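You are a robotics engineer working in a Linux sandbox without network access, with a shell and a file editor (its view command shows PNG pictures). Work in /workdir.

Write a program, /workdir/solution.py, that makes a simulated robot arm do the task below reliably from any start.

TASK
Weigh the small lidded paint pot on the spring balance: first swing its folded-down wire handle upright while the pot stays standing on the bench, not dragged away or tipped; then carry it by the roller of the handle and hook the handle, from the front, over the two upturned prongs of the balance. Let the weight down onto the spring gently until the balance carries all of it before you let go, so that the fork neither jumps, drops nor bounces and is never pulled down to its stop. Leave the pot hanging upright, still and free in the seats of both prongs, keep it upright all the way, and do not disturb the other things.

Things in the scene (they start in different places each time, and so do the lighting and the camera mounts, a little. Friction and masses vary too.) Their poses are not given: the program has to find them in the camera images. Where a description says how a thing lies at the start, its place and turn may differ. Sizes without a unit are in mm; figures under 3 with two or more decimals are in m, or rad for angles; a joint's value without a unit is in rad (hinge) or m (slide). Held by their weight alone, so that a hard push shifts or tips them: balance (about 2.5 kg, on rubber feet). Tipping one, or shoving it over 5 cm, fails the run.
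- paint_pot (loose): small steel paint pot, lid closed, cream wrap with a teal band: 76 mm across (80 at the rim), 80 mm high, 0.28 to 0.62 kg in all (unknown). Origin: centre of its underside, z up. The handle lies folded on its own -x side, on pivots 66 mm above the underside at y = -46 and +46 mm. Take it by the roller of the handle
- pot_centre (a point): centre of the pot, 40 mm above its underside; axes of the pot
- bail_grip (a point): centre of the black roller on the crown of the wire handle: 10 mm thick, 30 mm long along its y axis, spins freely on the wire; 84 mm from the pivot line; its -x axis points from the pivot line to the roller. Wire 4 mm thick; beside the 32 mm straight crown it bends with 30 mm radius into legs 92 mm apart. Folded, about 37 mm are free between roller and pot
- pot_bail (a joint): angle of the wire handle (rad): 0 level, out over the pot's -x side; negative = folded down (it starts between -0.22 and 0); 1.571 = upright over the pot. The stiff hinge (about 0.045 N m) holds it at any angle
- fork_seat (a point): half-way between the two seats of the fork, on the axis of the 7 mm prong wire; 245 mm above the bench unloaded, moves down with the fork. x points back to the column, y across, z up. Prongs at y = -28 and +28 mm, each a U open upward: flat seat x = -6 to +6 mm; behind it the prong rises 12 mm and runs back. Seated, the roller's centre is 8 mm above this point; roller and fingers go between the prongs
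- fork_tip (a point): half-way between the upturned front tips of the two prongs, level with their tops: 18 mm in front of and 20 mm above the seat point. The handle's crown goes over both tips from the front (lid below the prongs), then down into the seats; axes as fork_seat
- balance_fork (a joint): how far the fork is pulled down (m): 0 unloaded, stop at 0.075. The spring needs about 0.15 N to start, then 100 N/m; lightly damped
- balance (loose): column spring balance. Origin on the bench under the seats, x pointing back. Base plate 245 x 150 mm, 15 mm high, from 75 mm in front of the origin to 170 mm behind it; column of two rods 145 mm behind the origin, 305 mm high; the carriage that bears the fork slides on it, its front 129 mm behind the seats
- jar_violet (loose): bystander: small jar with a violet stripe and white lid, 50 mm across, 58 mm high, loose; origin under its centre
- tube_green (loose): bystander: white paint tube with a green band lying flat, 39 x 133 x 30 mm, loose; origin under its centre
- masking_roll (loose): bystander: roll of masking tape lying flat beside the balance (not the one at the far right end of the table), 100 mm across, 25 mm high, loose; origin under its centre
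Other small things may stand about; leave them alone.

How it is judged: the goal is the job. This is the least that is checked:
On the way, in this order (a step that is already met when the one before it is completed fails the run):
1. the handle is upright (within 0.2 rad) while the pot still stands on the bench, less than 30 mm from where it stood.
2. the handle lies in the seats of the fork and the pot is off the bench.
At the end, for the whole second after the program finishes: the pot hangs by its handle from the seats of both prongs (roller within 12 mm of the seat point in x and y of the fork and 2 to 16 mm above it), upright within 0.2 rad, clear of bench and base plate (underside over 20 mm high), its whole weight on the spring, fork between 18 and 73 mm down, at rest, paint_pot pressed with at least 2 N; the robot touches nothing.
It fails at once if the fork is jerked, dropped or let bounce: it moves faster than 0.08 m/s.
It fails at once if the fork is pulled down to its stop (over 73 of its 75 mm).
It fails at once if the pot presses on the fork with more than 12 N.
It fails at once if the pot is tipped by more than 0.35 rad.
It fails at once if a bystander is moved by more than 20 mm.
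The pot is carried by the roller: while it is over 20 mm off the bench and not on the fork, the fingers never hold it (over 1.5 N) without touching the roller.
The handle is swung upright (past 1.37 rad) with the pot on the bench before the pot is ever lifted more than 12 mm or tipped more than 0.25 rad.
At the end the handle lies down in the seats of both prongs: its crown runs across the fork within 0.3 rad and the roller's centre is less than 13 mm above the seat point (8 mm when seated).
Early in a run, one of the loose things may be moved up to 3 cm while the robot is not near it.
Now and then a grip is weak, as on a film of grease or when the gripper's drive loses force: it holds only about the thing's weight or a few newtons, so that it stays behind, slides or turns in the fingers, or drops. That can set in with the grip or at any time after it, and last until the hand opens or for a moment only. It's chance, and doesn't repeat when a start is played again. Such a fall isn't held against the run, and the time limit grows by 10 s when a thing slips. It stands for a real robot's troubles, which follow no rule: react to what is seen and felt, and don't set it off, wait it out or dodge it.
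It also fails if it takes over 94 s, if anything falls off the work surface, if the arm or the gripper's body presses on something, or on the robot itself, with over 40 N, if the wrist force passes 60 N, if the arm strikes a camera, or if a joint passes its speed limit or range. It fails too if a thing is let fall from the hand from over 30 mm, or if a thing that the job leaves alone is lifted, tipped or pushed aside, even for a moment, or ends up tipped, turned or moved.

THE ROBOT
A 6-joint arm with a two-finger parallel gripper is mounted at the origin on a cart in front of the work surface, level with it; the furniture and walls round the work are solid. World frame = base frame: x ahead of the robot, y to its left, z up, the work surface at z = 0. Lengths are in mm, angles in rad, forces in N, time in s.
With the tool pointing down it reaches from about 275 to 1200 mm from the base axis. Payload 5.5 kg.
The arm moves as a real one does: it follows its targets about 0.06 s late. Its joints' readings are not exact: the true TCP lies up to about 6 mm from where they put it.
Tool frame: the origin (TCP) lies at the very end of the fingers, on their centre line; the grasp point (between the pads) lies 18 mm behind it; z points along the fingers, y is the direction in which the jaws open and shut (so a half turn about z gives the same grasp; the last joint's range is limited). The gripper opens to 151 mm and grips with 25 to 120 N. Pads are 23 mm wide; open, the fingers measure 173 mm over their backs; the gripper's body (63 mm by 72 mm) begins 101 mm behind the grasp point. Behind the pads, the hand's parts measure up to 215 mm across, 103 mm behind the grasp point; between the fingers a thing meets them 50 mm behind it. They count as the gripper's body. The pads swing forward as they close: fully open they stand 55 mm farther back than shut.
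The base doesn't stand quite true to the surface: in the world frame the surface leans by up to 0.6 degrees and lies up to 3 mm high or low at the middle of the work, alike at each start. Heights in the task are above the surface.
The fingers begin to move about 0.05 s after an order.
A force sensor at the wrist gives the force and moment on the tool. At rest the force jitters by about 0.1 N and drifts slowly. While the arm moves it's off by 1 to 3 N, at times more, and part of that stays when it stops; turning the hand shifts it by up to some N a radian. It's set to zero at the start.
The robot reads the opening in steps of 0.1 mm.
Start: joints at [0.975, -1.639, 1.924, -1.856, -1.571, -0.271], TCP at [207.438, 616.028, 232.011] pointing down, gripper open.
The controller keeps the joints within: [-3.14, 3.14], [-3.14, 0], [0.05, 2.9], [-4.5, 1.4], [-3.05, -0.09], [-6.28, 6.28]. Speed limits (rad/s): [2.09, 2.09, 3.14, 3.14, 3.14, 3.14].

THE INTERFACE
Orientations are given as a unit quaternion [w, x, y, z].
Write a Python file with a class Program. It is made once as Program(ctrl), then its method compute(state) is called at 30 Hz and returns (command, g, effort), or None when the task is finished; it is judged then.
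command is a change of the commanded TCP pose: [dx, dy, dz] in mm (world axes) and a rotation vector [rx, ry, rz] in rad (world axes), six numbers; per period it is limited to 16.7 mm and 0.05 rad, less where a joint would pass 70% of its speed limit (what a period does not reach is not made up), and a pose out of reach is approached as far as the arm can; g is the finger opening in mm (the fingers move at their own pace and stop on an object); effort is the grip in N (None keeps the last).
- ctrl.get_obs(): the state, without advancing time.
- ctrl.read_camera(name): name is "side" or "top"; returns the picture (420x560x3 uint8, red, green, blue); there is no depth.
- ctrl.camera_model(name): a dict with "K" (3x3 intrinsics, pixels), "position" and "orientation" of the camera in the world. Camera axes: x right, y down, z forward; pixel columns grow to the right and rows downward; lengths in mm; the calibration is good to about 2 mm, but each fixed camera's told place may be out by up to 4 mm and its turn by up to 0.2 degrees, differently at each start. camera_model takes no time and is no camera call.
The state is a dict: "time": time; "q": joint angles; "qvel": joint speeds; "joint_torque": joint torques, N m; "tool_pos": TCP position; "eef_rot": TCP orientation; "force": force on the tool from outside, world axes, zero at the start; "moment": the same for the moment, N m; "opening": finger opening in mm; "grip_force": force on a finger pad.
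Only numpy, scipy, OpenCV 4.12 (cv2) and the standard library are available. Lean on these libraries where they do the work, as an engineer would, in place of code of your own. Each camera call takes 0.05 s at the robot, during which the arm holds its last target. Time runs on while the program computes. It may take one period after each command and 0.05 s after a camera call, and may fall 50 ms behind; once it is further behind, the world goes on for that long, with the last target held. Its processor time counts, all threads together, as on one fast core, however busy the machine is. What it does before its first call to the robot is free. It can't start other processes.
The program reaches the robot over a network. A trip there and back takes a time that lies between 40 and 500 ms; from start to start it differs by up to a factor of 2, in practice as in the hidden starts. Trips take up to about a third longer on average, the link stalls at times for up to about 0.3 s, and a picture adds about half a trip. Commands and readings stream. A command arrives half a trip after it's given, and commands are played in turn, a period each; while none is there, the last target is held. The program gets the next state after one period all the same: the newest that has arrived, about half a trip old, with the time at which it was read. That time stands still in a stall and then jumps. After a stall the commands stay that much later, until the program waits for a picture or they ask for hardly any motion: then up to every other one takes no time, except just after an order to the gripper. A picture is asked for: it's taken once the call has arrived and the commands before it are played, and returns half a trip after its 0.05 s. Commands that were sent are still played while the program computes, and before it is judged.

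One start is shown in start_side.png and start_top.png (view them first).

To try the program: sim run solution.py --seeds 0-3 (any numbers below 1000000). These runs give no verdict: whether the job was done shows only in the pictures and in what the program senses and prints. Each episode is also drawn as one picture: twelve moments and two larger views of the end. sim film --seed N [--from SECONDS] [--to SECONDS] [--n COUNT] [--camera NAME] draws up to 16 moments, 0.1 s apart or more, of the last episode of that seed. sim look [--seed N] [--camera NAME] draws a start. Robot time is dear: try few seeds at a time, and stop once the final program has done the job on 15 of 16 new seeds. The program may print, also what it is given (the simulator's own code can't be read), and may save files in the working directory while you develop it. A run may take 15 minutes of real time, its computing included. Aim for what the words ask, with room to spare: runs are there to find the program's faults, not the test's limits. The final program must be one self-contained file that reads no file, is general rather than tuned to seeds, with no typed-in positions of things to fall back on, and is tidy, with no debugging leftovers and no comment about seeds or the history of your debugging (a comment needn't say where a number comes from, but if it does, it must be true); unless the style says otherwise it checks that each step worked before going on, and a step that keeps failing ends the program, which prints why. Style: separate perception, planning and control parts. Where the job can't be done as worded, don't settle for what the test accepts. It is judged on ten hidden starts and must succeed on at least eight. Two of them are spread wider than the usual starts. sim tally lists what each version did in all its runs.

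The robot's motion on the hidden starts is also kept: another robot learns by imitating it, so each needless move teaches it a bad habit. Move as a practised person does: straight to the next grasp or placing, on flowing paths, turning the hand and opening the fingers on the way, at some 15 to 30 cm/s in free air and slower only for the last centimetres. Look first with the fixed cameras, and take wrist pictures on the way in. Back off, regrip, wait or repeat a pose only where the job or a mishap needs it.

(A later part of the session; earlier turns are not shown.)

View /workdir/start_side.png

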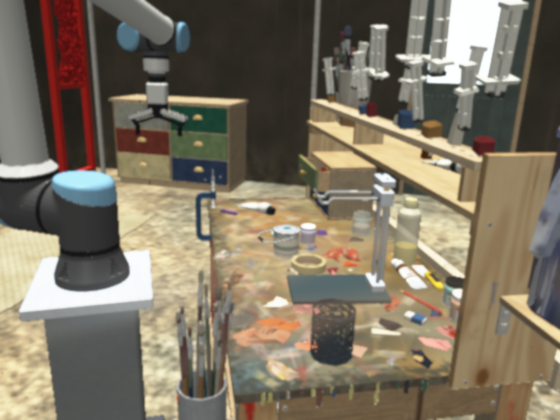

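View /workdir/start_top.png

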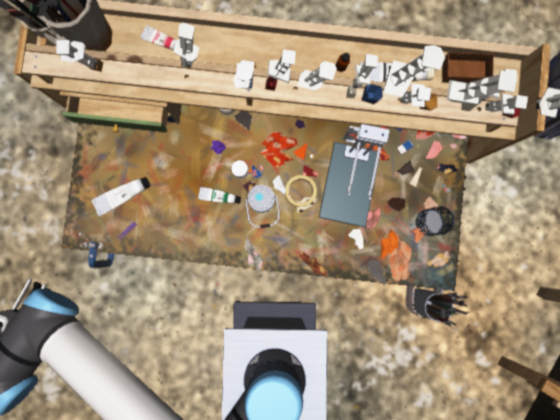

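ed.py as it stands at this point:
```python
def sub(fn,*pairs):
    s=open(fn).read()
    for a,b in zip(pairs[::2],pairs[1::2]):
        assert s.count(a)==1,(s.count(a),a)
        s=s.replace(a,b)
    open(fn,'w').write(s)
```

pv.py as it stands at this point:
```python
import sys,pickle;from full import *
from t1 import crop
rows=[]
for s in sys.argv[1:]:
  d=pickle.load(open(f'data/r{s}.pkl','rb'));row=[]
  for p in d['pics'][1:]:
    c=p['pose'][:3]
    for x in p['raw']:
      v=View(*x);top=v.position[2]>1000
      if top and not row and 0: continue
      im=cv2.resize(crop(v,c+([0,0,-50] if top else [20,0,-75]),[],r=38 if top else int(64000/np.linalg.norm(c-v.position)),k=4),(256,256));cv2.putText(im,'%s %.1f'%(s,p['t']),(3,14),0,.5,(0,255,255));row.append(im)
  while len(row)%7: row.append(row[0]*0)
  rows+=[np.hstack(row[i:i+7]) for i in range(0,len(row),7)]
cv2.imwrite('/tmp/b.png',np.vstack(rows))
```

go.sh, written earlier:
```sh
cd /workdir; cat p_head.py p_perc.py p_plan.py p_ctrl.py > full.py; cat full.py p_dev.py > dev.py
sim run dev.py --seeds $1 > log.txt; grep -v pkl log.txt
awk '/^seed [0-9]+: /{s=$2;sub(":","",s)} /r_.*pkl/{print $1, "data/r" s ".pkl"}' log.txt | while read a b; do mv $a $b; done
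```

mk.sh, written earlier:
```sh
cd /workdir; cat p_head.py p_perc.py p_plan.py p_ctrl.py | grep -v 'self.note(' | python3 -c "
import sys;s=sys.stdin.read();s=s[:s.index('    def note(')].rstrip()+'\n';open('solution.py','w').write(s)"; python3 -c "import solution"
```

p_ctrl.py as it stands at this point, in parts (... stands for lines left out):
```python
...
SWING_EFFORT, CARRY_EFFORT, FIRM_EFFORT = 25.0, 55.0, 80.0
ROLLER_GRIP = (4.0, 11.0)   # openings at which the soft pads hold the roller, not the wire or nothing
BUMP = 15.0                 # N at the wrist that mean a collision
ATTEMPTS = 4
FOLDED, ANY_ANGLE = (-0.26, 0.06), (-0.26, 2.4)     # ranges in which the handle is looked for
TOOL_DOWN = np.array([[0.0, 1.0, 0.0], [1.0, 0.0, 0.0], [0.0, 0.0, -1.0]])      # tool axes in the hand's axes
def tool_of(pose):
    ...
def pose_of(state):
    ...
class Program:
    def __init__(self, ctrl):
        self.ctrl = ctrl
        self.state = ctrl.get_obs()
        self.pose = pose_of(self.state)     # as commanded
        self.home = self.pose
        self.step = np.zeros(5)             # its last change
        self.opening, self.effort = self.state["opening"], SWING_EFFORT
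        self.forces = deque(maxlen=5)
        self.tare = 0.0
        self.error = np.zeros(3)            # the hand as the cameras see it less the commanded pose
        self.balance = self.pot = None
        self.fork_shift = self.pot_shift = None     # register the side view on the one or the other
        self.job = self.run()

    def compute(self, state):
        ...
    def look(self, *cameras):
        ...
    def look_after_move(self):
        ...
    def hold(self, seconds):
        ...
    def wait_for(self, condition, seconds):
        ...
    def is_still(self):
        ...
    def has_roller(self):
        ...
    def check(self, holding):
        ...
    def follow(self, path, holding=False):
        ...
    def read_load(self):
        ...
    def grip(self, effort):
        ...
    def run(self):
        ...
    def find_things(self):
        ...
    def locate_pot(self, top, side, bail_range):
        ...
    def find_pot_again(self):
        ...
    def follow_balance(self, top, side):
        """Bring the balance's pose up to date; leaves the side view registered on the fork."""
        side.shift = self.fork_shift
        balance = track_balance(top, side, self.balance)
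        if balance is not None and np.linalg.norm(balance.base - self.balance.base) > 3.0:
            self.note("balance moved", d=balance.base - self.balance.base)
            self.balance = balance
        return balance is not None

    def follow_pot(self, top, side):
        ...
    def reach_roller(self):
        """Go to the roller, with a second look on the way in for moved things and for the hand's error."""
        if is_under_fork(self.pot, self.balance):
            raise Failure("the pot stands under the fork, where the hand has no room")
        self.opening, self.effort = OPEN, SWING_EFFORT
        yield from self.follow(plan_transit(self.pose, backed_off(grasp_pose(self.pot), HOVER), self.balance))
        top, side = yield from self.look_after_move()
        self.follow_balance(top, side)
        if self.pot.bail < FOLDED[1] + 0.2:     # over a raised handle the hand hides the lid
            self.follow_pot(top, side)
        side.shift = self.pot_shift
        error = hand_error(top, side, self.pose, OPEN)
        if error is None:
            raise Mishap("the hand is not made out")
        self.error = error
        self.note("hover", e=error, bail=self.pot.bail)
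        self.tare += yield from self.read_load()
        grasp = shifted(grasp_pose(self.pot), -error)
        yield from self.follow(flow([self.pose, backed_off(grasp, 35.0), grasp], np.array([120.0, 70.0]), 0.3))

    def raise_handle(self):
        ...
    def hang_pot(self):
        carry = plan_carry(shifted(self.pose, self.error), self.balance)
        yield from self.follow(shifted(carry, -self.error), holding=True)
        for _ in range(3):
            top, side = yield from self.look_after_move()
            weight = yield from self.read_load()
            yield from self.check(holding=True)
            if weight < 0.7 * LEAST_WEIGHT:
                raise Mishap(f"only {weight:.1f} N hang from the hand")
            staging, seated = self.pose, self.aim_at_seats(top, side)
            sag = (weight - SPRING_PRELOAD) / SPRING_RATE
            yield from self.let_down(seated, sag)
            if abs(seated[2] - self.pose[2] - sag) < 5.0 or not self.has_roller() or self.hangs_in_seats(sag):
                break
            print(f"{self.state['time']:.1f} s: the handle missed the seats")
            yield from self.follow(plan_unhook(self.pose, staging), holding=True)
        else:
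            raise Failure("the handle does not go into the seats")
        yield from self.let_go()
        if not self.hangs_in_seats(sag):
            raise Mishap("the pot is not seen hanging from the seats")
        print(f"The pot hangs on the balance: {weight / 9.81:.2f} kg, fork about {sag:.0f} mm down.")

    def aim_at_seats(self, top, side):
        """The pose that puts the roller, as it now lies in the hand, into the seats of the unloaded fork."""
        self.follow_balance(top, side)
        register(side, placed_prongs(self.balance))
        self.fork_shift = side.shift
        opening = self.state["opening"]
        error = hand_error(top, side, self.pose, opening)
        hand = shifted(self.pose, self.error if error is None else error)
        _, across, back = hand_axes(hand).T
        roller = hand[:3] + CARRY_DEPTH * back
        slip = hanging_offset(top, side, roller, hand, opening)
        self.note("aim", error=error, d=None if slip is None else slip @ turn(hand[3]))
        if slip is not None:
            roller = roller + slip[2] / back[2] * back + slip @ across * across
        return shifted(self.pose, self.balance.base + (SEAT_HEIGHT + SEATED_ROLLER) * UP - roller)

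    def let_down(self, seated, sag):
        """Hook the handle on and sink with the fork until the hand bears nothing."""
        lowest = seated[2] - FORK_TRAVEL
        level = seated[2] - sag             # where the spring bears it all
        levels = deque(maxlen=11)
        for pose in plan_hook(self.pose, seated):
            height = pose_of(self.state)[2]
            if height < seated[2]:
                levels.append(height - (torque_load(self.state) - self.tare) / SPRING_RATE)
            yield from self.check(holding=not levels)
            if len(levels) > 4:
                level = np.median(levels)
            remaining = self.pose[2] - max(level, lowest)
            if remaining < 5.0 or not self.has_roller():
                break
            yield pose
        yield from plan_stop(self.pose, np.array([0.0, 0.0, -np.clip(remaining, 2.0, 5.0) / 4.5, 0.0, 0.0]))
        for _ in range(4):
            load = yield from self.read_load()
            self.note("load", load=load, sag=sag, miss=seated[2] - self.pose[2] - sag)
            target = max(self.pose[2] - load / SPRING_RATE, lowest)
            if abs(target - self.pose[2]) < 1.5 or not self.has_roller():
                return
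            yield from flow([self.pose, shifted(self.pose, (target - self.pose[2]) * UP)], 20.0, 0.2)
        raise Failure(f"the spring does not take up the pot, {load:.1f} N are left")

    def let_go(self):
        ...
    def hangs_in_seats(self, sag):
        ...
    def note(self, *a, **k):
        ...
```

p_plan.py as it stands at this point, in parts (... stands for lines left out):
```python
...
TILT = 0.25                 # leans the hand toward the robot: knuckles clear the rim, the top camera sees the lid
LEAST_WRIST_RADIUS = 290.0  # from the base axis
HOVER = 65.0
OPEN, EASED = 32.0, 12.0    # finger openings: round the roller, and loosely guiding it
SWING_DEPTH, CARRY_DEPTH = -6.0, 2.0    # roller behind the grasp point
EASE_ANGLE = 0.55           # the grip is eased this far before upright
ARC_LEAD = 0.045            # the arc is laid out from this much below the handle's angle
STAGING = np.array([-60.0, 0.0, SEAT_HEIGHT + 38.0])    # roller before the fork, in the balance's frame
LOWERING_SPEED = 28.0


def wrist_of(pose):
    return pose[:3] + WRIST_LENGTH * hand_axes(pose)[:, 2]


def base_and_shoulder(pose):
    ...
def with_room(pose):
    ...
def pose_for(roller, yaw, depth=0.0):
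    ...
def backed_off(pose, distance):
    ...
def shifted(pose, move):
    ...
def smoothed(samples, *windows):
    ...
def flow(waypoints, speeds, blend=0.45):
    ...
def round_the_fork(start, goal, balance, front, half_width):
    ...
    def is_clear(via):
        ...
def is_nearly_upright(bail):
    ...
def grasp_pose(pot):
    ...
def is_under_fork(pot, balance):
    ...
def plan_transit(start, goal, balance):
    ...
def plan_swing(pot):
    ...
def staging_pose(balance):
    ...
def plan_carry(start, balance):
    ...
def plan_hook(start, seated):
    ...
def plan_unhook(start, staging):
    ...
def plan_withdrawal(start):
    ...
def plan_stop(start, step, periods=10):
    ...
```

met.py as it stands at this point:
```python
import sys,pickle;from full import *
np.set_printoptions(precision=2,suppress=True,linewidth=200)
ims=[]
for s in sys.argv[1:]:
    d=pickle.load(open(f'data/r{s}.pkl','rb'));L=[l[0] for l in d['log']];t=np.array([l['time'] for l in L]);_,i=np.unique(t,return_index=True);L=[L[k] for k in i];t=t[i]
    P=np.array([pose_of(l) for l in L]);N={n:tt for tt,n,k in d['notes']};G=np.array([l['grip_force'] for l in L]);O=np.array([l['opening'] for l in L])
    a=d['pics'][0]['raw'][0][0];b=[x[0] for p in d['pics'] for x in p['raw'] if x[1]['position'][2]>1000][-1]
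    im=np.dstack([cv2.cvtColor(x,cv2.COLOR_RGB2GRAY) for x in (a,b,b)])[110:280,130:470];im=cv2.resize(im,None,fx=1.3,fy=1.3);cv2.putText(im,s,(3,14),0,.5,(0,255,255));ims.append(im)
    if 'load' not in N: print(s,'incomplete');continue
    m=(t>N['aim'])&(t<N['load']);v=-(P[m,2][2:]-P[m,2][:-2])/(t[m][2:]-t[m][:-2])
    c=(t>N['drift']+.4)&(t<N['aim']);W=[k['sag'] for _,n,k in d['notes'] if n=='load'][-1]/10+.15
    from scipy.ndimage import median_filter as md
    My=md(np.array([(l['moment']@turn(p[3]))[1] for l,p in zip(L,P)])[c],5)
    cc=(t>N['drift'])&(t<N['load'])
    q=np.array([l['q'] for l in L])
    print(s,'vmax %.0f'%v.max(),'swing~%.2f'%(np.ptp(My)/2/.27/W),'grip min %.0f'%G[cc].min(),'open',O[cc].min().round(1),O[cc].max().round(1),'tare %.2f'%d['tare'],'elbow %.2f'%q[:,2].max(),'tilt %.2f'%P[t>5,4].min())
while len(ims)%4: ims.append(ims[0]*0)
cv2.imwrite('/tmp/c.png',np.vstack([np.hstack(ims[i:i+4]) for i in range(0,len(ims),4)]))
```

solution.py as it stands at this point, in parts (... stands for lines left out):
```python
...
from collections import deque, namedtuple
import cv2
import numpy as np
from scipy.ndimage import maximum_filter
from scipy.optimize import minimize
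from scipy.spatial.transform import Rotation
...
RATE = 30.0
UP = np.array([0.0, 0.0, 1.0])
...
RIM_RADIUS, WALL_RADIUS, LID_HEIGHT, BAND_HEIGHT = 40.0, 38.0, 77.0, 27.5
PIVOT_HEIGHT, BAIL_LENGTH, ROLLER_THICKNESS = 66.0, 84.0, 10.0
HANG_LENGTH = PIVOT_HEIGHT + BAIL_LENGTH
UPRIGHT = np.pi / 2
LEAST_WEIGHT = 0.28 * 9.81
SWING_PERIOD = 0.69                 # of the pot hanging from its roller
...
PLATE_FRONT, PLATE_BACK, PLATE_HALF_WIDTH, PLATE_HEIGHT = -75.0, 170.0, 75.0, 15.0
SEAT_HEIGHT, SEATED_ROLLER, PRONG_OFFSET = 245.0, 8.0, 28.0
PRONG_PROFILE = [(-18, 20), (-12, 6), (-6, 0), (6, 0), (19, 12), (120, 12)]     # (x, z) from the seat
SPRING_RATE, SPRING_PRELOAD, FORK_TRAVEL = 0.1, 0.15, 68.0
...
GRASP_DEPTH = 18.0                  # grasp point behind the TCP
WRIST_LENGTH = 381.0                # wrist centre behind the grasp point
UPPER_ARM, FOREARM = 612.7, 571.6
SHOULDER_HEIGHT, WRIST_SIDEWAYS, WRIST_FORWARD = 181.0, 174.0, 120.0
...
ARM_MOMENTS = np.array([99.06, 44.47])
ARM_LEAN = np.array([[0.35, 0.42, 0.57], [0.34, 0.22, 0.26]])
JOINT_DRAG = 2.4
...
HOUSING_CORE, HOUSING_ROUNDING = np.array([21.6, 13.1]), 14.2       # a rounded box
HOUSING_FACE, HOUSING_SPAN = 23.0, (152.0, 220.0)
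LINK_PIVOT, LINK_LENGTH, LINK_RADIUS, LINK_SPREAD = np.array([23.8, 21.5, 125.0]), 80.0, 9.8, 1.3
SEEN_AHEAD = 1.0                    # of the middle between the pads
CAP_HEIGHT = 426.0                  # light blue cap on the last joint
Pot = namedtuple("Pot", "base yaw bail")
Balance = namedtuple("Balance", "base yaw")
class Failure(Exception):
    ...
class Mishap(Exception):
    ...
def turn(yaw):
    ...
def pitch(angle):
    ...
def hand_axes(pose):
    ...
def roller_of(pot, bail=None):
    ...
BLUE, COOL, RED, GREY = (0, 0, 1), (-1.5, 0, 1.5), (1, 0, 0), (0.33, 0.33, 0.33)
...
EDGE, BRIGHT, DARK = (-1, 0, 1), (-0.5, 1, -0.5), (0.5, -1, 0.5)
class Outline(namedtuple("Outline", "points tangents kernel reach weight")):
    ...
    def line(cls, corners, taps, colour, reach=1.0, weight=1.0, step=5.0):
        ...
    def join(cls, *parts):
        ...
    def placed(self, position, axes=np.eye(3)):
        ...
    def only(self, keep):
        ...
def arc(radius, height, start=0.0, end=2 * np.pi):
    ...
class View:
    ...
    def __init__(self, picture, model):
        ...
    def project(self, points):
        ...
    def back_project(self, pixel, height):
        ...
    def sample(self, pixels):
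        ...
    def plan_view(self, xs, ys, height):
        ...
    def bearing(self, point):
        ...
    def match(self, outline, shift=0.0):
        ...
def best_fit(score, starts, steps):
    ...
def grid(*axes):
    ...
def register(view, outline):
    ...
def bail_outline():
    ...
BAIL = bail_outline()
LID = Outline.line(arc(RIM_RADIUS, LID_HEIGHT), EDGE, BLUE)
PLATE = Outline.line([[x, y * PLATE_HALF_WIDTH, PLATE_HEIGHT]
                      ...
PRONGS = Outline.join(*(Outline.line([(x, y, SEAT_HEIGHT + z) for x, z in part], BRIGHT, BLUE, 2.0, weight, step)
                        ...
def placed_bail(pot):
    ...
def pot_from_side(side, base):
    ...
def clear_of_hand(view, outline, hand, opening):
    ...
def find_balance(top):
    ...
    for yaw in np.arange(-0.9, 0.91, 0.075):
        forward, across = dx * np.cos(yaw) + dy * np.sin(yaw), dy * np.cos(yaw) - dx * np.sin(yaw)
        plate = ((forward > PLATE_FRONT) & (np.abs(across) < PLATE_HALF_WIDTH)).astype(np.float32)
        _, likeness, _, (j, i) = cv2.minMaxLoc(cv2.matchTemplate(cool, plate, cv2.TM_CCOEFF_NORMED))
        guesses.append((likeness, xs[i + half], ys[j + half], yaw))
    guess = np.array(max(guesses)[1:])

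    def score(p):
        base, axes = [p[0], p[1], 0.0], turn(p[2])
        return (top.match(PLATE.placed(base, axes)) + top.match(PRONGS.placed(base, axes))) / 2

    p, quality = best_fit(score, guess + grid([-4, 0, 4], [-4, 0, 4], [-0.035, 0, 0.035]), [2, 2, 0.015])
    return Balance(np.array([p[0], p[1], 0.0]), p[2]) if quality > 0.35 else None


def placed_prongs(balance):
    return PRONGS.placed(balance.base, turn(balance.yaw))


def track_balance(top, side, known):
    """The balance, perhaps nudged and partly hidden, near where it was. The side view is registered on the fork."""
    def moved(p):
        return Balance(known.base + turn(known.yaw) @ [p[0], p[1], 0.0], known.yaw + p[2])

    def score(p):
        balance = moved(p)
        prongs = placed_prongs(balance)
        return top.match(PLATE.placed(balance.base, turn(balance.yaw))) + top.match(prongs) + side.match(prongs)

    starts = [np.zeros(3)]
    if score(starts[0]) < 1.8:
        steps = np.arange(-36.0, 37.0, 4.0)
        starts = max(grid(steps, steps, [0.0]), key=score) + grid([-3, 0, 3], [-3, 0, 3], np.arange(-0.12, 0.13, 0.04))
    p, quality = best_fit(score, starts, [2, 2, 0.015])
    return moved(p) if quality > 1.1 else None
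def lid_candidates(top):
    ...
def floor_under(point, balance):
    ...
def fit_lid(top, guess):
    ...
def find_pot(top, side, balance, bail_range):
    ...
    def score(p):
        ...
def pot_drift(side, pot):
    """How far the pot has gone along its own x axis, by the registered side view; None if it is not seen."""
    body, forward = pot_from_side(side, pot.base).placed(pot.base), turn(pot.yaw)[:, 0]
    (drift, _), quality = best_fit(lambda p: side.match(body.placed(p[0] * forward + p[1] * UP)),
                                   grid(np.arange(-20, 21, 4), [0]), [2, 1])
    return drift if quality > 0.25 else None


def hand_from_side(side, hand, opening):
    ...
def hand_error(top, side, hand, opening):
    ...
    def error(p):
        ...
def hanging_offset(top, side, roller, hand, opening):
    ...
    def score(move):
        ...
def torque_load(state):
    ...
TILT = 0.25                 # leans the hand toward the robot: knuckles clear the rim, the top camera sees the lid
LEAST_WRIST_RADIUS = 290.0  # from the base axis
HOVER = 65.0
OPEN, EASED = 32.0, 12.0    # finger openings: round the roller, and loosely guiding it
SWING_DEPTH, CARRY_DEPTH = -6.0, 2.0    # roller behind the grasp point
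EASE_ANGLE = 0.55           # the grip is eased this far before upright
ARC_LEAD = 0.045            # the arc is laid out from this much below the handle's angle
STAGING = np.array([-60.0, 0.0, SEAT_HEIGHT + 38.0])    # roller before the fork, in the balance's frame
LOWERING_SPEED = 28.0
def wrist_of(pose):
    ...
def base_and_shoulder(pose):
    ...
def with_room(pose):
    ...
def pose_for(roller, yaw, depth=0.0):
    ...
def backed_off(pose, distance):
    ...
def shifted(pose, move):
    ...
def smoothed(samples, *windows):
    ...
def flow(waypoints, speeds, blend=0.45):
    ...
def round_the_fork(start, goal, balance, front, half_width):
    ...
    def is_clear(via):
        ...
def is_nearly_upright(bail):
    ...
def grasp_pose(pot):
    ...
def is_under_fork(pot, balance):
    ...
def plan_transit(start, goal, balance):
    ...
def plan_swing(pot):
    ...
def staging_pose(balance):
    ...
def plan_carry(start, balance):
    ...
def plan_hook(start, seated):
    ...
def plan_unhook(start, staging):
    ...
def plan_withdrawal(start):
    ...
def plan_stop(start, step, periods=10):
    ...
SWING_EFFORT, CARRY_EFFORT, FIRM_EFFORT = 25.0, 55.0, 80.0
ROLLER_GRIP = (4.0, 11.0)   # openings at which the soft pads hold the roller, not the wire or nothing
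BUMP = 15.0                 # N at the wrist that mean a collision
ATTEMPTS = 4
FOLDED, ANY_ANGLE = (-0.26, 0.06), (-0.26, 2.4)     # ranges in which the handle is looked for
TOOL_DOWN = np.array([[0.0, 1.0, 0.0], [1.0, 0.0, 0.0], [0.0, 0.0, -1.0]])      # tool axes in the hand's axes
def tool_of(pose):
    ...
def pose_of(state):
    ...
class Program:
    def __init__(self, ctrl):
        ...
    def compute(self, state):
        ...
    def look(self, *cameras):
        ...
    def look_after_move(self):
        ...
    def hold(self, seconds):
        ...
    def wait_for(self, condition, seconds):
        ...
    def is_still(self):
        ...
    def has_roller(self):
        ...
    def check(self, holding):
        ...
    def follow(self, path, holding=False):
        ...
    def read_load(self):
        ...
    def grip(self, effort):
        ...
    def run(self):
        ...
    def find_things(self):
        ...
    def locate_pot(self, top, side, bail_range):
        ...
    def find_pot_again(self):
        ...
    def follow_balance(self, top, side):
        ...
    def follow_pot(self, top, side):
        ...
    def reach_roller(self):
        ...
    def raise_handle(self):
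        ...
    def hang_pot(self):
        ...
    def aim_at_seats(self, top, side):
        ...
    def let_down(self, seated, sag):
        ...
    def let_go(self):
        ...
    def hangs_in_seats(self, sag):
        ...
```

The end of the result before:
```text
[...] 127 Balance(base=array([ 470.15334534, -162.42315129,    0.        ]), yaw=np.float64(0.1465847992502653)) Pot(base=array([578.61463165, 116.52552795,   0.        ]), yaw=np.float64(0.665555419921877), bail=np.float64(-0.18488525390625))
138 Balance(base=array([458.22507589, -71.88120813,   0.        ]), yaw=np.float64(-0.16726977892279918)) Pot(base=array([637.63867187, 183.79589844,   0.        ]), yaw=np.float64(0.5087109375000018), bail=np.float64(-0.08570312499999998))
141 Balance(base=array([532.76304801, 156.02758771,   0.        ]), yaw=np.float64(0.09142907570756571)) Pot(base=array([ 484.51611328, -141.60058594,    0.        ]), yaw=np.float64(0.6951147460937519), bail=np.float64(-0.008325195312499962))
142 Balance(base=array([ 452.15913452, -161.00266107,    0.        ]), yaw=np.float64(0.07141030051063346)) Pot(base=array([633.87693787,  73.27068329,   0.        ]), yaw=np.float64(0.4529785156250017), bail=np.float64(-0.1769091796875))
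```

```bash
cd /workdir; python3 - <<'E'
from ed import sub
sub('p_ctrl.py','''        self.home = self.pose
        self.step = np.zeros(5)             # its last change
''','''        self.step = np.zeros(5)             # its last change
        self.home = self.pose
''','''        self.follow_balance(top, side)
        register(side, placed_prongs(self.balance))
        self.fork_shift = side.shift
''','''        if not self.follow_balance(top, side) or register(side, placed_prongs(self.balance)) < 0.2:
            return None
        self.fork_shift = side.shift
''','''into the seats of the unloaded fork."""''','''into the unloaded fork's seats, or None."""''',
'''            sag = (weight - SPRING''','''            if seated is None:
                print(f"{self.state['time']:.1f} s: the fork is not made out")
                continue
            sag = (weight - SPRING''',
'''        levels = deque(maxlen=11)
''','''        levels, last_time = deque(maxlen=11), None
''','''            if height < seated[2]:
                levels.append(height - (torque_load(self.state) - self.tare) / SPRING_RATE)
''','''            if height < seated[2] and self.state["time"] != last_time:
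                levels.append(height - (torque_load(self.state) - self.tare) / SPRING_RATE)
            last_time = self.state["time"]
''',"level = np.median(levels)","level = max(np.median(levels), seated[2] - sag - 5.0)",
"leaves the side view registered on the fork.","leaves the side view registered on the fork. True if seen.")
sub('p_plan.py',"LOWERING_SPEED = 28.0","LOWERING_SPEED = 26.0")
E
echo "598,99,lift 481,224,stage" > faults.txt
for s in 0 2 20 117 141 138; do bash go.sh $s | grep -vE "potmove|hover|1 run"; done; python3 met.py 20 117 141 138; python3 pv.py 117 141 138
```

View /tmp/b.png

```text
seed 0: ran (28.77 s, 0.16 s of it while the program computed)
  peaks : {'wrist_N': 5.67, 'joint_speed': 0.32}
    FAULT lift
    7.6 drift {'d': (-3.81)}
    8.8 s: the roller slipped out of the fingers
    14.9 drift {'d': (0.01)}
    19.4 aim {'error': ([ 4.01,  1.3 , -2.19]), 'd': ([ 0.32,  0.2 , -1.06])}
    24.4 load {'load': (-0.06), 'sag': (48.39), 'miss': (1.62)}
    26.7 end {'d': ([ 0.11,  0.64, -0.52])}
    The pot hangs on the balance: 0.51 kg, fork about 48 mm down.
seed 2: ran (23.45 s, 0.06 s of it while the program computed)
  peaks : {'wrist_N': 8.33, 'joint_speed': 0.51}
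    FAULT stage
    7.8 drift {'d': (-1.17)}
    11.4 aim {'error': ([ 5.09,  1.04, -2.4 ]), 'd': ([-0.34,  0.1 ,  0.15])}
    12.5 load {'load': (-0.03), 'sag': (55.09), 'miss': (-79.24)}
    14.9 end {'d': None}
    14.9 s: the pot is not seen hanging from the seats
    Stopped: no standing pot in sight
    pot None err [ 1.1   1.67 -1.52]
seed 20: ran (21.74 s, 0.06 s of it while the program computed)
  peaks : {'wrist_N': 5.63, 'joint_speed': 0.49}
    9.1 drift {'d': (-5.59)}
    13.1 aim {'error': ([-3.8 , -8.68, -3.87]), 'd': ([ 1.49,  0.21, -1.52])}
    17.6 load {'load': (0.02), 'sag': (44.38), 'miss': (1.23)}
    20.0 end {'d': ([ 0.08, -0.91, -0.48])}
    The pot hangs on the balance: 0.47 kg, fork about 44 mm down.
seed 117: ran (21.97 s, 0.06 s of it while the program computed)
  peaks : {'wrist_N': 5.62, 'joint_speed': 0.34}
    8.6 drift {'d': (-4.99)}
    12.7 aim {'error': ([-3.66,  0.59,  0.63]), 'd': ([-0.48, -1.61,  0.55])}
    17.6 load {'load': (-0.04), 'sag': (49.81), 'miss': (0.71)}
    19.9 end {'d': ([-1.14,  0.52,  0.24])}
    The pot hangs on the balance: 0.52 kg, fork about 50 mm down.
seed 141: ran (21.67 s, 0.06 s of it while the program computed)
  peaks : {'wrist_N': 6.85, 'joint_speed': 0.48}
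    8.8 drift {'d': (-2.59)}
    12.9 aim {'error': ([-2.16, -5.22, -3.5 ]), 'd': ([1.45, 2.22, 0.08])}
    17.5 load {'load': (-0.0), 'sag': (46.18), 'miss': (0.45)}
    19.8 end {'d': ([ 0.9 , -0.43,  0.18])}
    The pot hangs on the balance: 0.49 kg, fork about 46 mm down.
seed 138: ran (20.91 s, 0.06 s of it while the program computed)
  peaks : {'wrist_N': 4.2, 'joint_speed': 0.32}
    7.6 drift {'d': (-7.45)}
    12.7 aim {'error': ([ 1.97, -6.27, -2.43]), 'd': ([ 0.25, -0.06,  1.63])}
    16.7 load {'load': (-0.03), 'sag': (28.43), 'miss': (0.08)}
    19.0 end {'d': ([-1.3, -0.1,  0.8])}
    The pot hangs on the balance: 0.31 kg, fork about 28 mm down.
20 vmax 26 swing~0.06 grip min 55 open 6.3 6.4 tare -0.04 elbow 2.66 tilt 0.25
117 vmax 26 swing~0.09 grip min 55 open 6.6 6.7 tare -0.05 elbow 2.62 tilt 0.25
141 vmax 26 swing~0.40 grip min 55 open 6.4 6.6 tare -0.02 elbow 2.49 tilt 0.25
138 vmax 26 swing~0.15 grip min 55 open 6.6 6.6 tare -0.04 elbow 2.43 tilt 0.25
```

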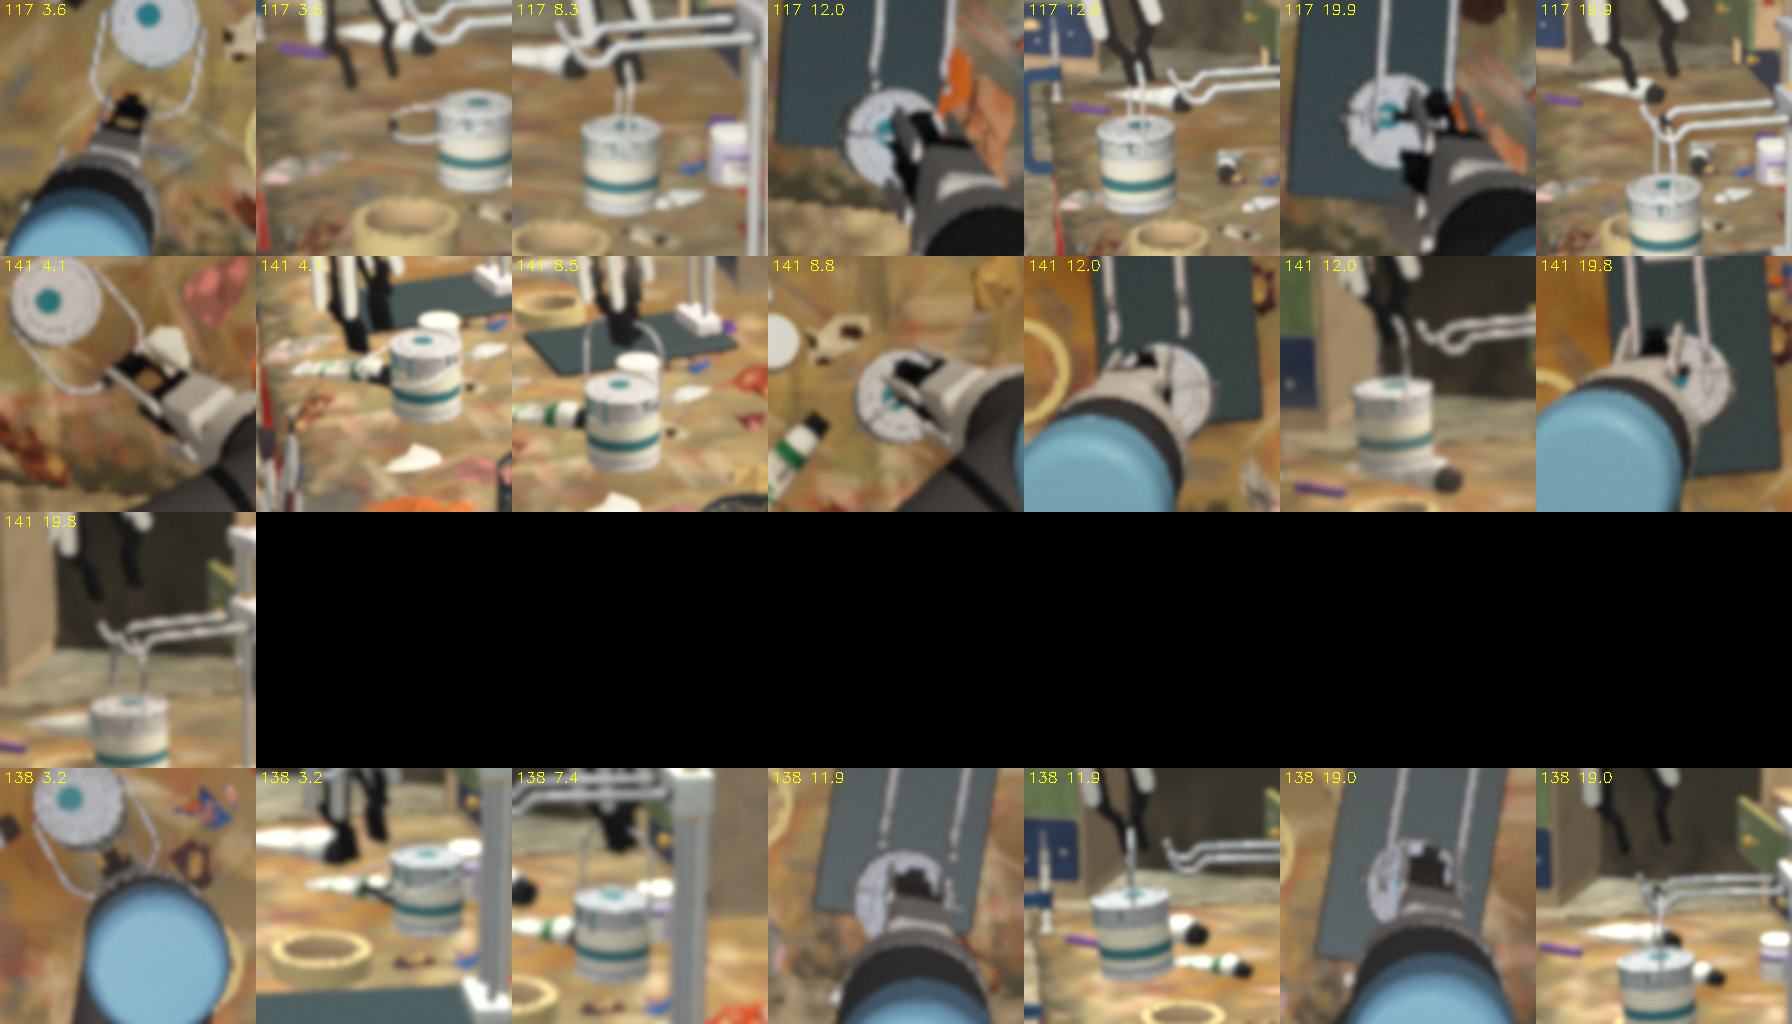

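```bash
cd /workdir; sed -i "s/c=(t>N\['drift'\]+.4)/c=(t>N['drift'])\&(P[:,2]>158)/" met.py; python3 met.py $(seq 9 26) 117 141 138 | awk '{printf "%s:%s ",$1,$4}'; echo
python3 - <<'E'
from ed import sub
sub('p_perc.py','''    (drift, _), quality = best_fit(lambda p: side.match(body.placed(p[0] * forward + p[1] * UP)),
                                   grid(np.arange(-20, 21, 4), [0]), [2, 1])
''','''
    def score(p):
        return side.match(body.placed(p[0] * forward + p[1] * UP)) - (p[0] / 70.0) ** 2

    (drift, _), quality = best_fit(score, grid(np.arange(-20, 21, 4), [0]), [2, 1])
''')
E
bash mk.sh; awk 'length>120' solution.py; grep -nE "note|dbg|seed|open\(" solution.py; sim run solution.py --seeds 5000-5015 | grep -v printed | sed 's/(forces smoothed.*limit)//'
```

```text
9:swing~0.07 10:swing~0.09 11:swing~0.07 12:swing~0.06 13:swing~0.05 14:swing~0.09 15:swing~0.07 16:swing~0.05 17:swing~0.09 18:swing~0.06 19:swing~0.07 20:swing~0.06 21:swing~0.03 22:swing~0.05 23:swing~0.02 24:swing~0.06 25:swing~0.12 26:swing~0.07 117:swing~0.09 141:swing~0.05 138:swing~0.15 
seed 5000: ran (23.67 s, 0.06 s of it while the program computed)
  peaks : {'wrist_N': 6.05, 'joint_speed': 0.39}
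    The pot hangs on the balance: 0.52 kg, fork about 50 mm down.
seed 5001: ran (22.91 s, 0.13 s of it while the program computed)
  peaks : {'wrist_N': 6.41, 'joint_speed': 0.37}
    The pot hangs on the balance: 0.57 kg, fork about 54 mm down.
seed 5002: ran (19.55 s, 0.05 s of it while the program computed)
  peaks : {'wrist_N': 4.96, 'joint_speed': 0.34}
    The pot hangs on the balance: 0.29 kg, fork about 27 mm down.
seed 5003: ran (20.34 s, 0.06 s of it while the program computed)
  peaks : {'wrist_N': 4.73, 'joint_speed': 0.3}
    The pot hangs on the balance: 0.40 kg, fork about 38 mm down.
seed 5004: ran (21.77 s, 0.05 s of it while the program computed)
  peaks : {'wrist_N': 5.14, 'joint_speed': 0.37}
    The pot hangs on the balance: 0.31 kg, fork about 29 mm down.
seed 5005: ran (20.8 s, 0.06 s of it while the program computed)
  peaks : {'wrist_N': 5.73, 'joint_speed': 0.5}
    The pot hangs on the balance: 0.36 kg, fork about 34 mm down.
seed 5006: ran (21.09 s, 0.07 s of it while the program computed)
  peaks : {'wrist_N': 7.49, 'joint_speed': 0.32}
    The pot hangs on the balance: 0.41 kg, fork about 39 mm down.
seed 5007: ran (21.33 s, 0.05 s of it while the program computed)
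  peaks : {'wrist_N': 5.69, 'joint_speed': 0.49}
    The pot hangs on the balance: 0.46 kg, fork about 43 mm down.
seed 5008: ran (20.47 s, 0.05 s of it while the program computed)
  peaks : {'wrist_N': 4.48, 'joint_speed': 0.4}
    The pot hangs on the balance: 0.32 kg, fork about 30 mm down.
seed 5009: ran (22.08 s, 0.07 s of it while the program computed)
  peaks : {'wrist_N': 8.21, 'joint_speed': 0.36}
    The pot hangs on the balance: 0.58 kg, fork about 56 mm down.
seed 5010: ran (24.01 s, 0.18 s of it while the program computed)
  peaks : {'wrist_N': 4.57, 'joint_speed': 0.42}
    The pot hangs on the balance: 0.41 kg, fork about 38 mm down.
seed 5011: ran (20.33 s, 0.07 s of it while the program computed)
  peaks : {'wrist_N': 7.11, 'joint_speed': 0.36}
    The pot hangs on the balance: 0.48 kg, fork about 46 mm down.
seed 5012: ran (20.42 s, 0.06 s of it while the program computed)
  peaks : {'wrist_N': 5.5, 'joint_speed': 0.28}
    The pot hangs on the balance: 0.38 kg, fork about 36 mm down.
seed 5013: ran (20.68 s, 0.11 s of it while the program computed)
  peaks : {'wrist_N': 6.37, 'joint_speed': 0.32}
    The pot hangs on the balance: 0.50 kg, fork about 47 mm down.
seed 5014: ran (21.01 s, 0.06 s of it while the program computed)
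  peaks : {'wrist_N': 5.03, 'joint_speed': 0.29}
    The pot hangs on the balance: 0.30 kg, fork about 28 mm down.
seed 5015: ran (20.01 s, 0.06 s of it while the program computed)
  peaks : {'wrist_N': 5.13, 'joint_speed': 0.37}
    The pot hangs on the balance: 0.47 kg, fork about 44 mm down.
seed 5000 drawn, picture: /workdir/pics/film_137_5000.png
seed 5001 drawn, picture: /workdir/pics/film_137_5001.png
seed 5002 drawn, picture: /workdir/pics/film_137_5002.png
seed 5003 drawn, picture: /workdir/pics/film_137_5003.png
seed 5004 drawn, picture: /workdir/pics/film_137_5004.png
seed 5005 drawn, picture: /workdir/pics/film_137_5005.png
seed 5006 drawn, picture: /workdir/pics/film_137_5006.png
seed 5007 drawn, picture: /workdir/pics/film_137_5007.png
seed 5008 drawn, picture: /workdir/pics/film_137_5008.png
seed 5009 drawn, picture: /workdir/pics/film_137_5009.png
seed 5010 drawn, picture: /workdir/pics/film_137_5010.png
seed 5011 drawn, picture: /workdir/pics/film_137_5011.png
seed 5012 drawn, picture: /workdir/pics/film_137_5012.png
seed 5013 drawn, picture: /workdir/pics/film_137_5013.png
seed 5014 drawn, picture: /workdir/pics/film_137_5014.png
seed 5015 drawn, picture: /workdir/pics/film_137_5015.png
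16 run
```

View /workdir/pics/film_137_5002.png

```bash
cd /workdir; python3 -c "
import cv2;print(cv2.imread('pics/film_137_5002.png').shape)"; sim tally | tail -8
```

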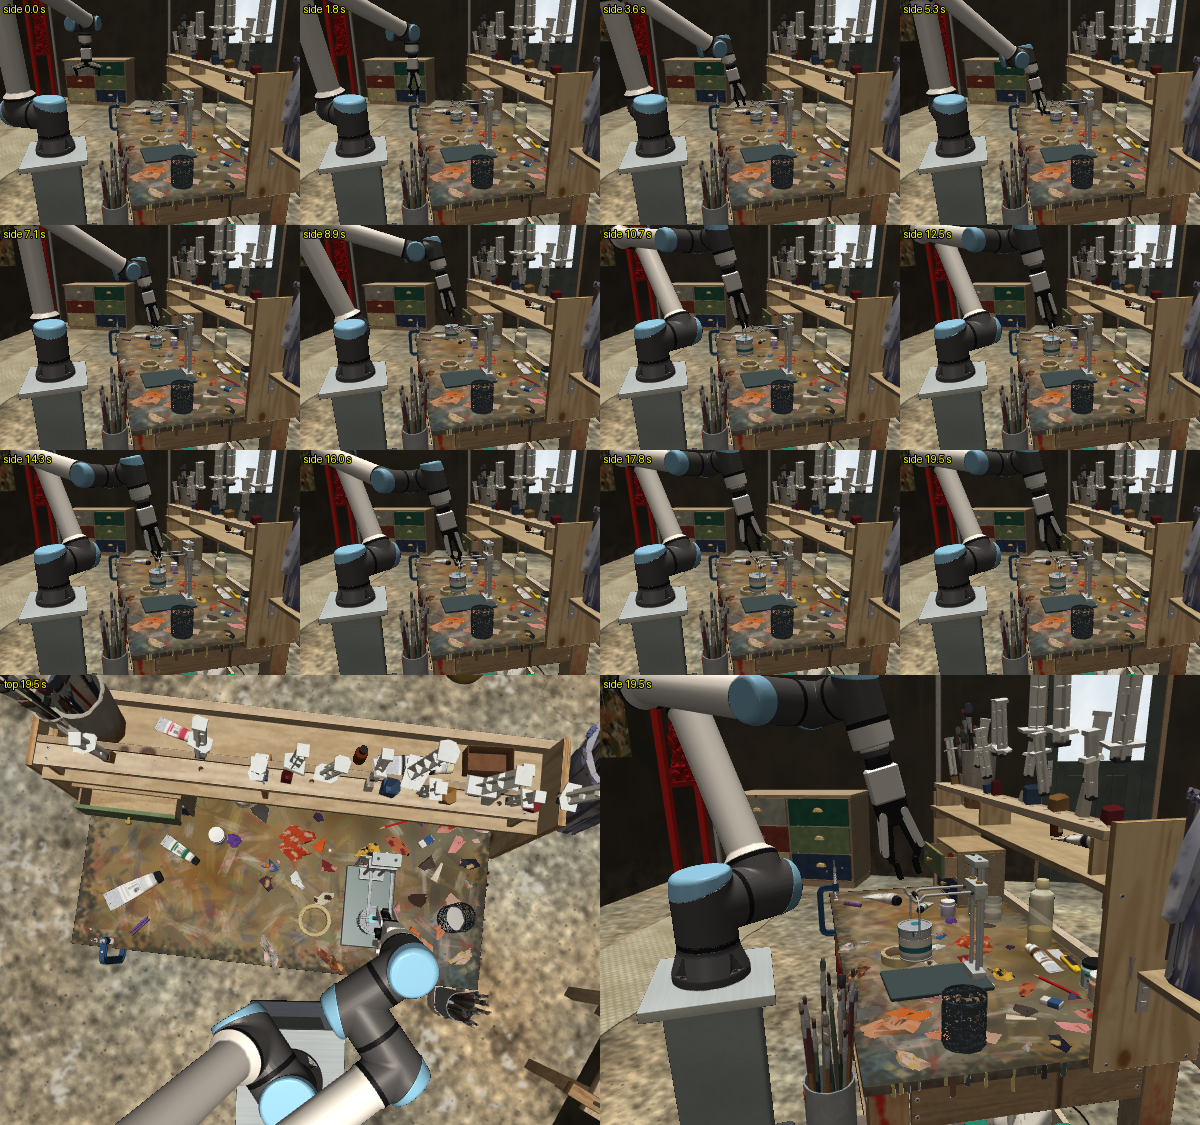

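```text
(1125, 1200, 3)
version 5, dev.py: 2 runs, on seeds 0-1; peak wrist force 6 N, highest fall 0 mm, largest shift of a thing to be left alone 0 mm
version 6, dev.py: 6 runs, on seeds 2-7; peak wrist force 6 N, highest fall 0 mm, largest shift of a thing to be left alone 0 mm
version 7, dev.py: 6 runs, on seeds 3-8; peak wrist force 6 N, highest fall 0 mm, largest shift of a thing to be left alone 0 mm
version 8, dev.py: 6 runs, on seeds 9-14; peak wrist force 8 N, highest fall 0 mm, largest shift of a thing to be left alone 0 mm
version 9, dev.py: 12 runs, on seeds 15-26; peak wrist force 8 N, highest fall 0 mm, largest shift of a thing to be left alone 0 mm
version 10, dev.py: 7 runs, on seeds 0-4,6,8; peak wrist force 8 N, highest fall 93 mm, largest shift of a thing to be left alone 6 mm
version 11, dev.py: 6 runs, on seeds 0,2,20,117,138,141; peak wrist force 8 N, highest fall 614 mm, largest shift of a thing to be left alone 0 mm
version 12, solution.py as it stands: 16 runs, on seeds 5000-5015; peak wrist force 8 N, highest fall 0 mm, largest shift of a thing to be left alone 0 mm
```

```bash
cd /workdir; python3 -c "
import cv2,numpy as np
I=[cv2.resize(cv2.imread(f'pics/film_137_{s}.png')[835:1015,835:1035],None,fx=2.2,fy=2.2,interpolation=cv2.INTER_CUBIC) for s in range(5000,5016)]
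cv2.imwrite('/tmp/b.png',np.vstack([np.hstack(I[i:i+4]) for i in range(0,16,4)]))"
mkdir -p dev && mv a[2-5].py t[0-9]*.py v[01].py p_*.py perc.py full.py dev.py probe*.py mont.py plot.py pl.py pv.py sw.py met.py ed.py go.sh mk.sh faults.txt log.txt R.pkl data dev/; rm -rf __pycache__; ls; sed -n 1,62p solution.py
```

View /tmp/b.png

```text
dev
pics
solution.py
start_side.png
start_top.png
"""Weigh a paint pot: swing its handle upright, carry it by the roller, hang it on a spring balance.

Units are mm, rad, N and s.  The file has three parts:
  perception  fits wire-frame models of pot, balance and hand to the two fixed cameras and
              reads the load on the hand from the joint torques;
  planning    turns those poses into smooth paths;
  control     plays the paths, checks each step and recovers from a lost grip.
"""
from collections import deque, namedtuple

import cv2
import numpy as np
from scipy.ndimage import maximum_filter
from scipy.optimize import minimize
from scipy.spatial.transform import Rotation

cv2.setNumThreads(1)

RATE = 30.0
UP = np.array([0.0, 0.0, 1.0])

# Pot, in its own frame; lid and band at the heights at which they show in pictures.
RIM_RADIUS, WALL_RADIUS, LID_HEIGHT, BAND_HEIGHT = 40.0, 38.0, 77.0, 27.5
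PIVOT_HEIGHT, BAIL_LENGTH, ROLLER_THICKNESS = 66.0, 84.0, 10.0
HANG_LENGTH = PIVOT_HEIGHT + BAIL_LENGTH
UPRIGHT = np.pi / 2
LEAST_WEIGHT = 0.28 * 9.81
SWING_PERIOD = 0.69                 # of the pot hanging from its roller

# Balance, in its own frame.
PLATE_FRONT, PLATE_BACK, PLATE_HALF_WIDTH, PLATE_HEIGHT = -75.0, 170.0, 75.0, 15.0
SEAT_HEIGHT, SEATED_ROLLER, PRONG_OFFSET = 245.0, 8.0, 28.0
PRONG_PROFILE = [(-18, 20), (-12, 6), (-6, 0), (6, 0), (19, 12), (120, 12)]     # (x, z) from the seat
SPRING_RATE, SPRING_PRELOAD, FORK_TRAVEL = 0.1, 0.15, 68.0

# Robot.
GRASP_DEPTH = 18.0                  # grasp point behind the TCP
WRIST_LENGTH = 381.0                # wrist centre behind the grasp point
UPPER_ARM, FOREARM = 612.7, 571.6
SHOULDER_HEIGHT, WRIST_SIDEWAYS, WRIST_FORWARD = 181.0, 174.0, 120.0
# Fitted to the torques of the unloaded arm, for upper arm and forearm: moment of the own weight when
# level (N m); the same when upright, as a constant and by cosine and sine of the first joint; drag (N m s).
ARM_MOMENTS = np.array([99.06, 44.47])
ARM_LEAN = np.array([[0.35, 0.42, 0.57], [0.34, 0.22, 0.26]])
JOINT_DRAG = 2.4

# Looks of the hand, in its own axes about the grasp point, fitted to pictures.
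HOUSING_CORE, HOUSING_ROUNDING = np.array([21.6, 13.1]), 14.2       # a rounded box
HOUSING_FACE, HOUSING_SPAN = 23.0, (152.0, 220.0)
LINK_PIVOT, LINK_LENGTH, LINK_RADIUS, LINK_SPREAD = np.array([23.8, 21.5, 125.0]), 80.0, 9.8, 1.3
SEEN_AHEAD = 1.0                    # of the middle between the pads
CAP_HEIGHT = 426.0                  # light blue cap on the last joint

Pot = namedtuple("Pot", "base yaw bail")
Balance = namedtuple("Balance", "base yaw")


class Failure(Exception):
    """The job cannot go on."""


class Mishap(Exception):
```

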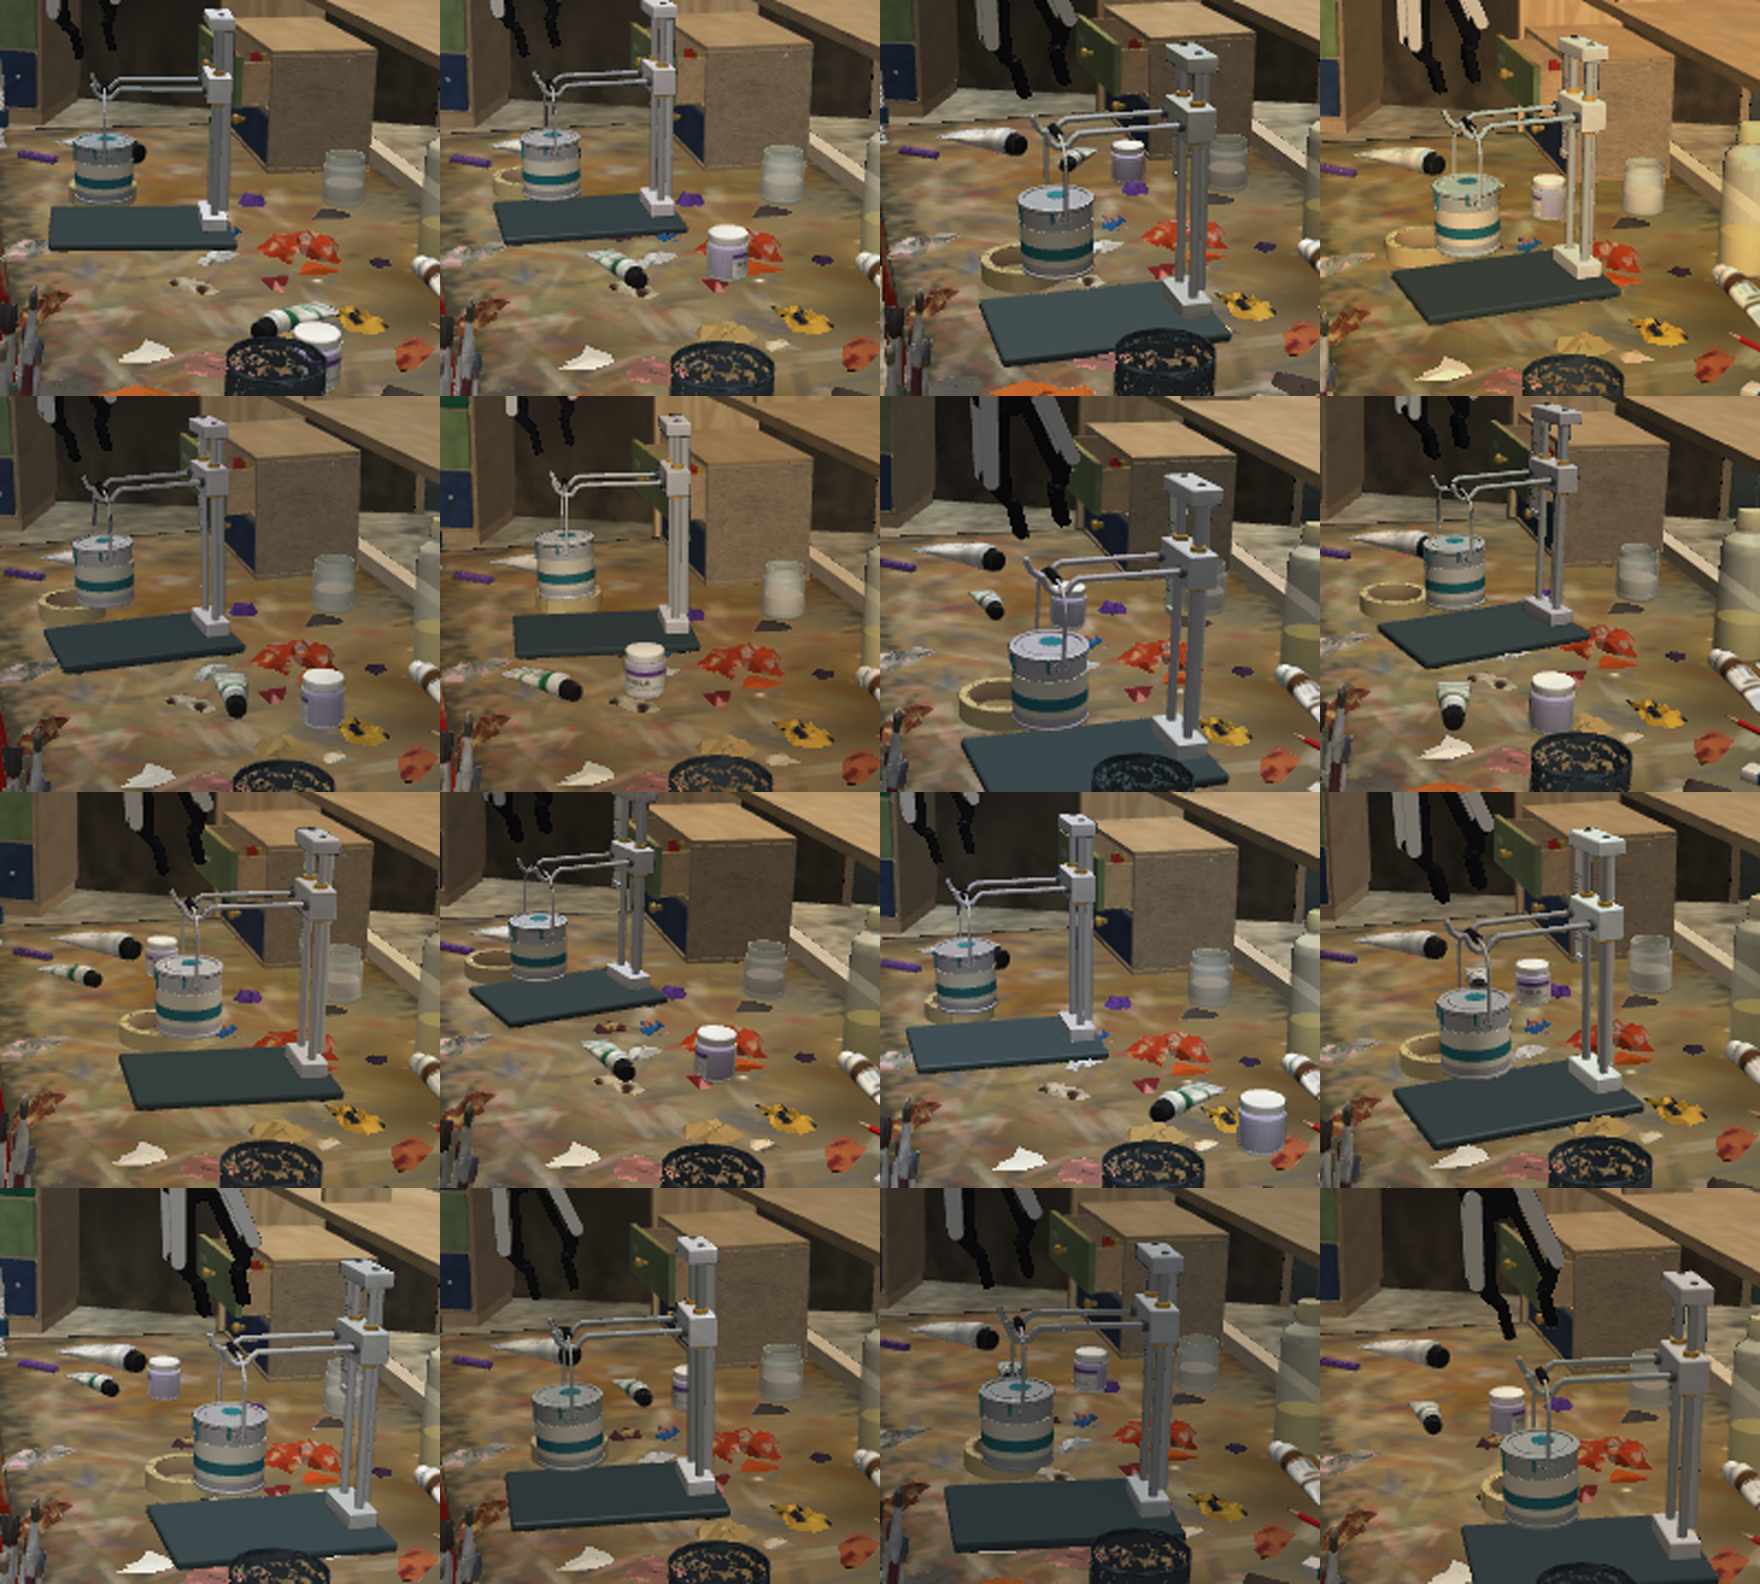

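```bash
cd /workdir; python3 - <<'E'
import ast
a=open('solution.py').read()
b=a.replace("# Fitted to the torques of the unloaded arm, for upper arm and forearm: moment of the own weight when\n# level (N m); the same when upright, as a constant and by cosine and sine of the first joint; drag (N m s).","# For upper arm and forearm: moment of their own weight when level (N m); the same when upright, as a\n# constant and by cosine and sine of the first joint. Viscous drag of a joint (N m s).").replace("about the grasp point, fitted to pictures.","about the grasp point.")
assert a!=b and ast.dump(ast.parse(a))==ast.dump(ast.parse(b))
open('solution.py','w').write(b);print('comments only',len(b.splitlines()))
E
```

```text
comments only 900
```

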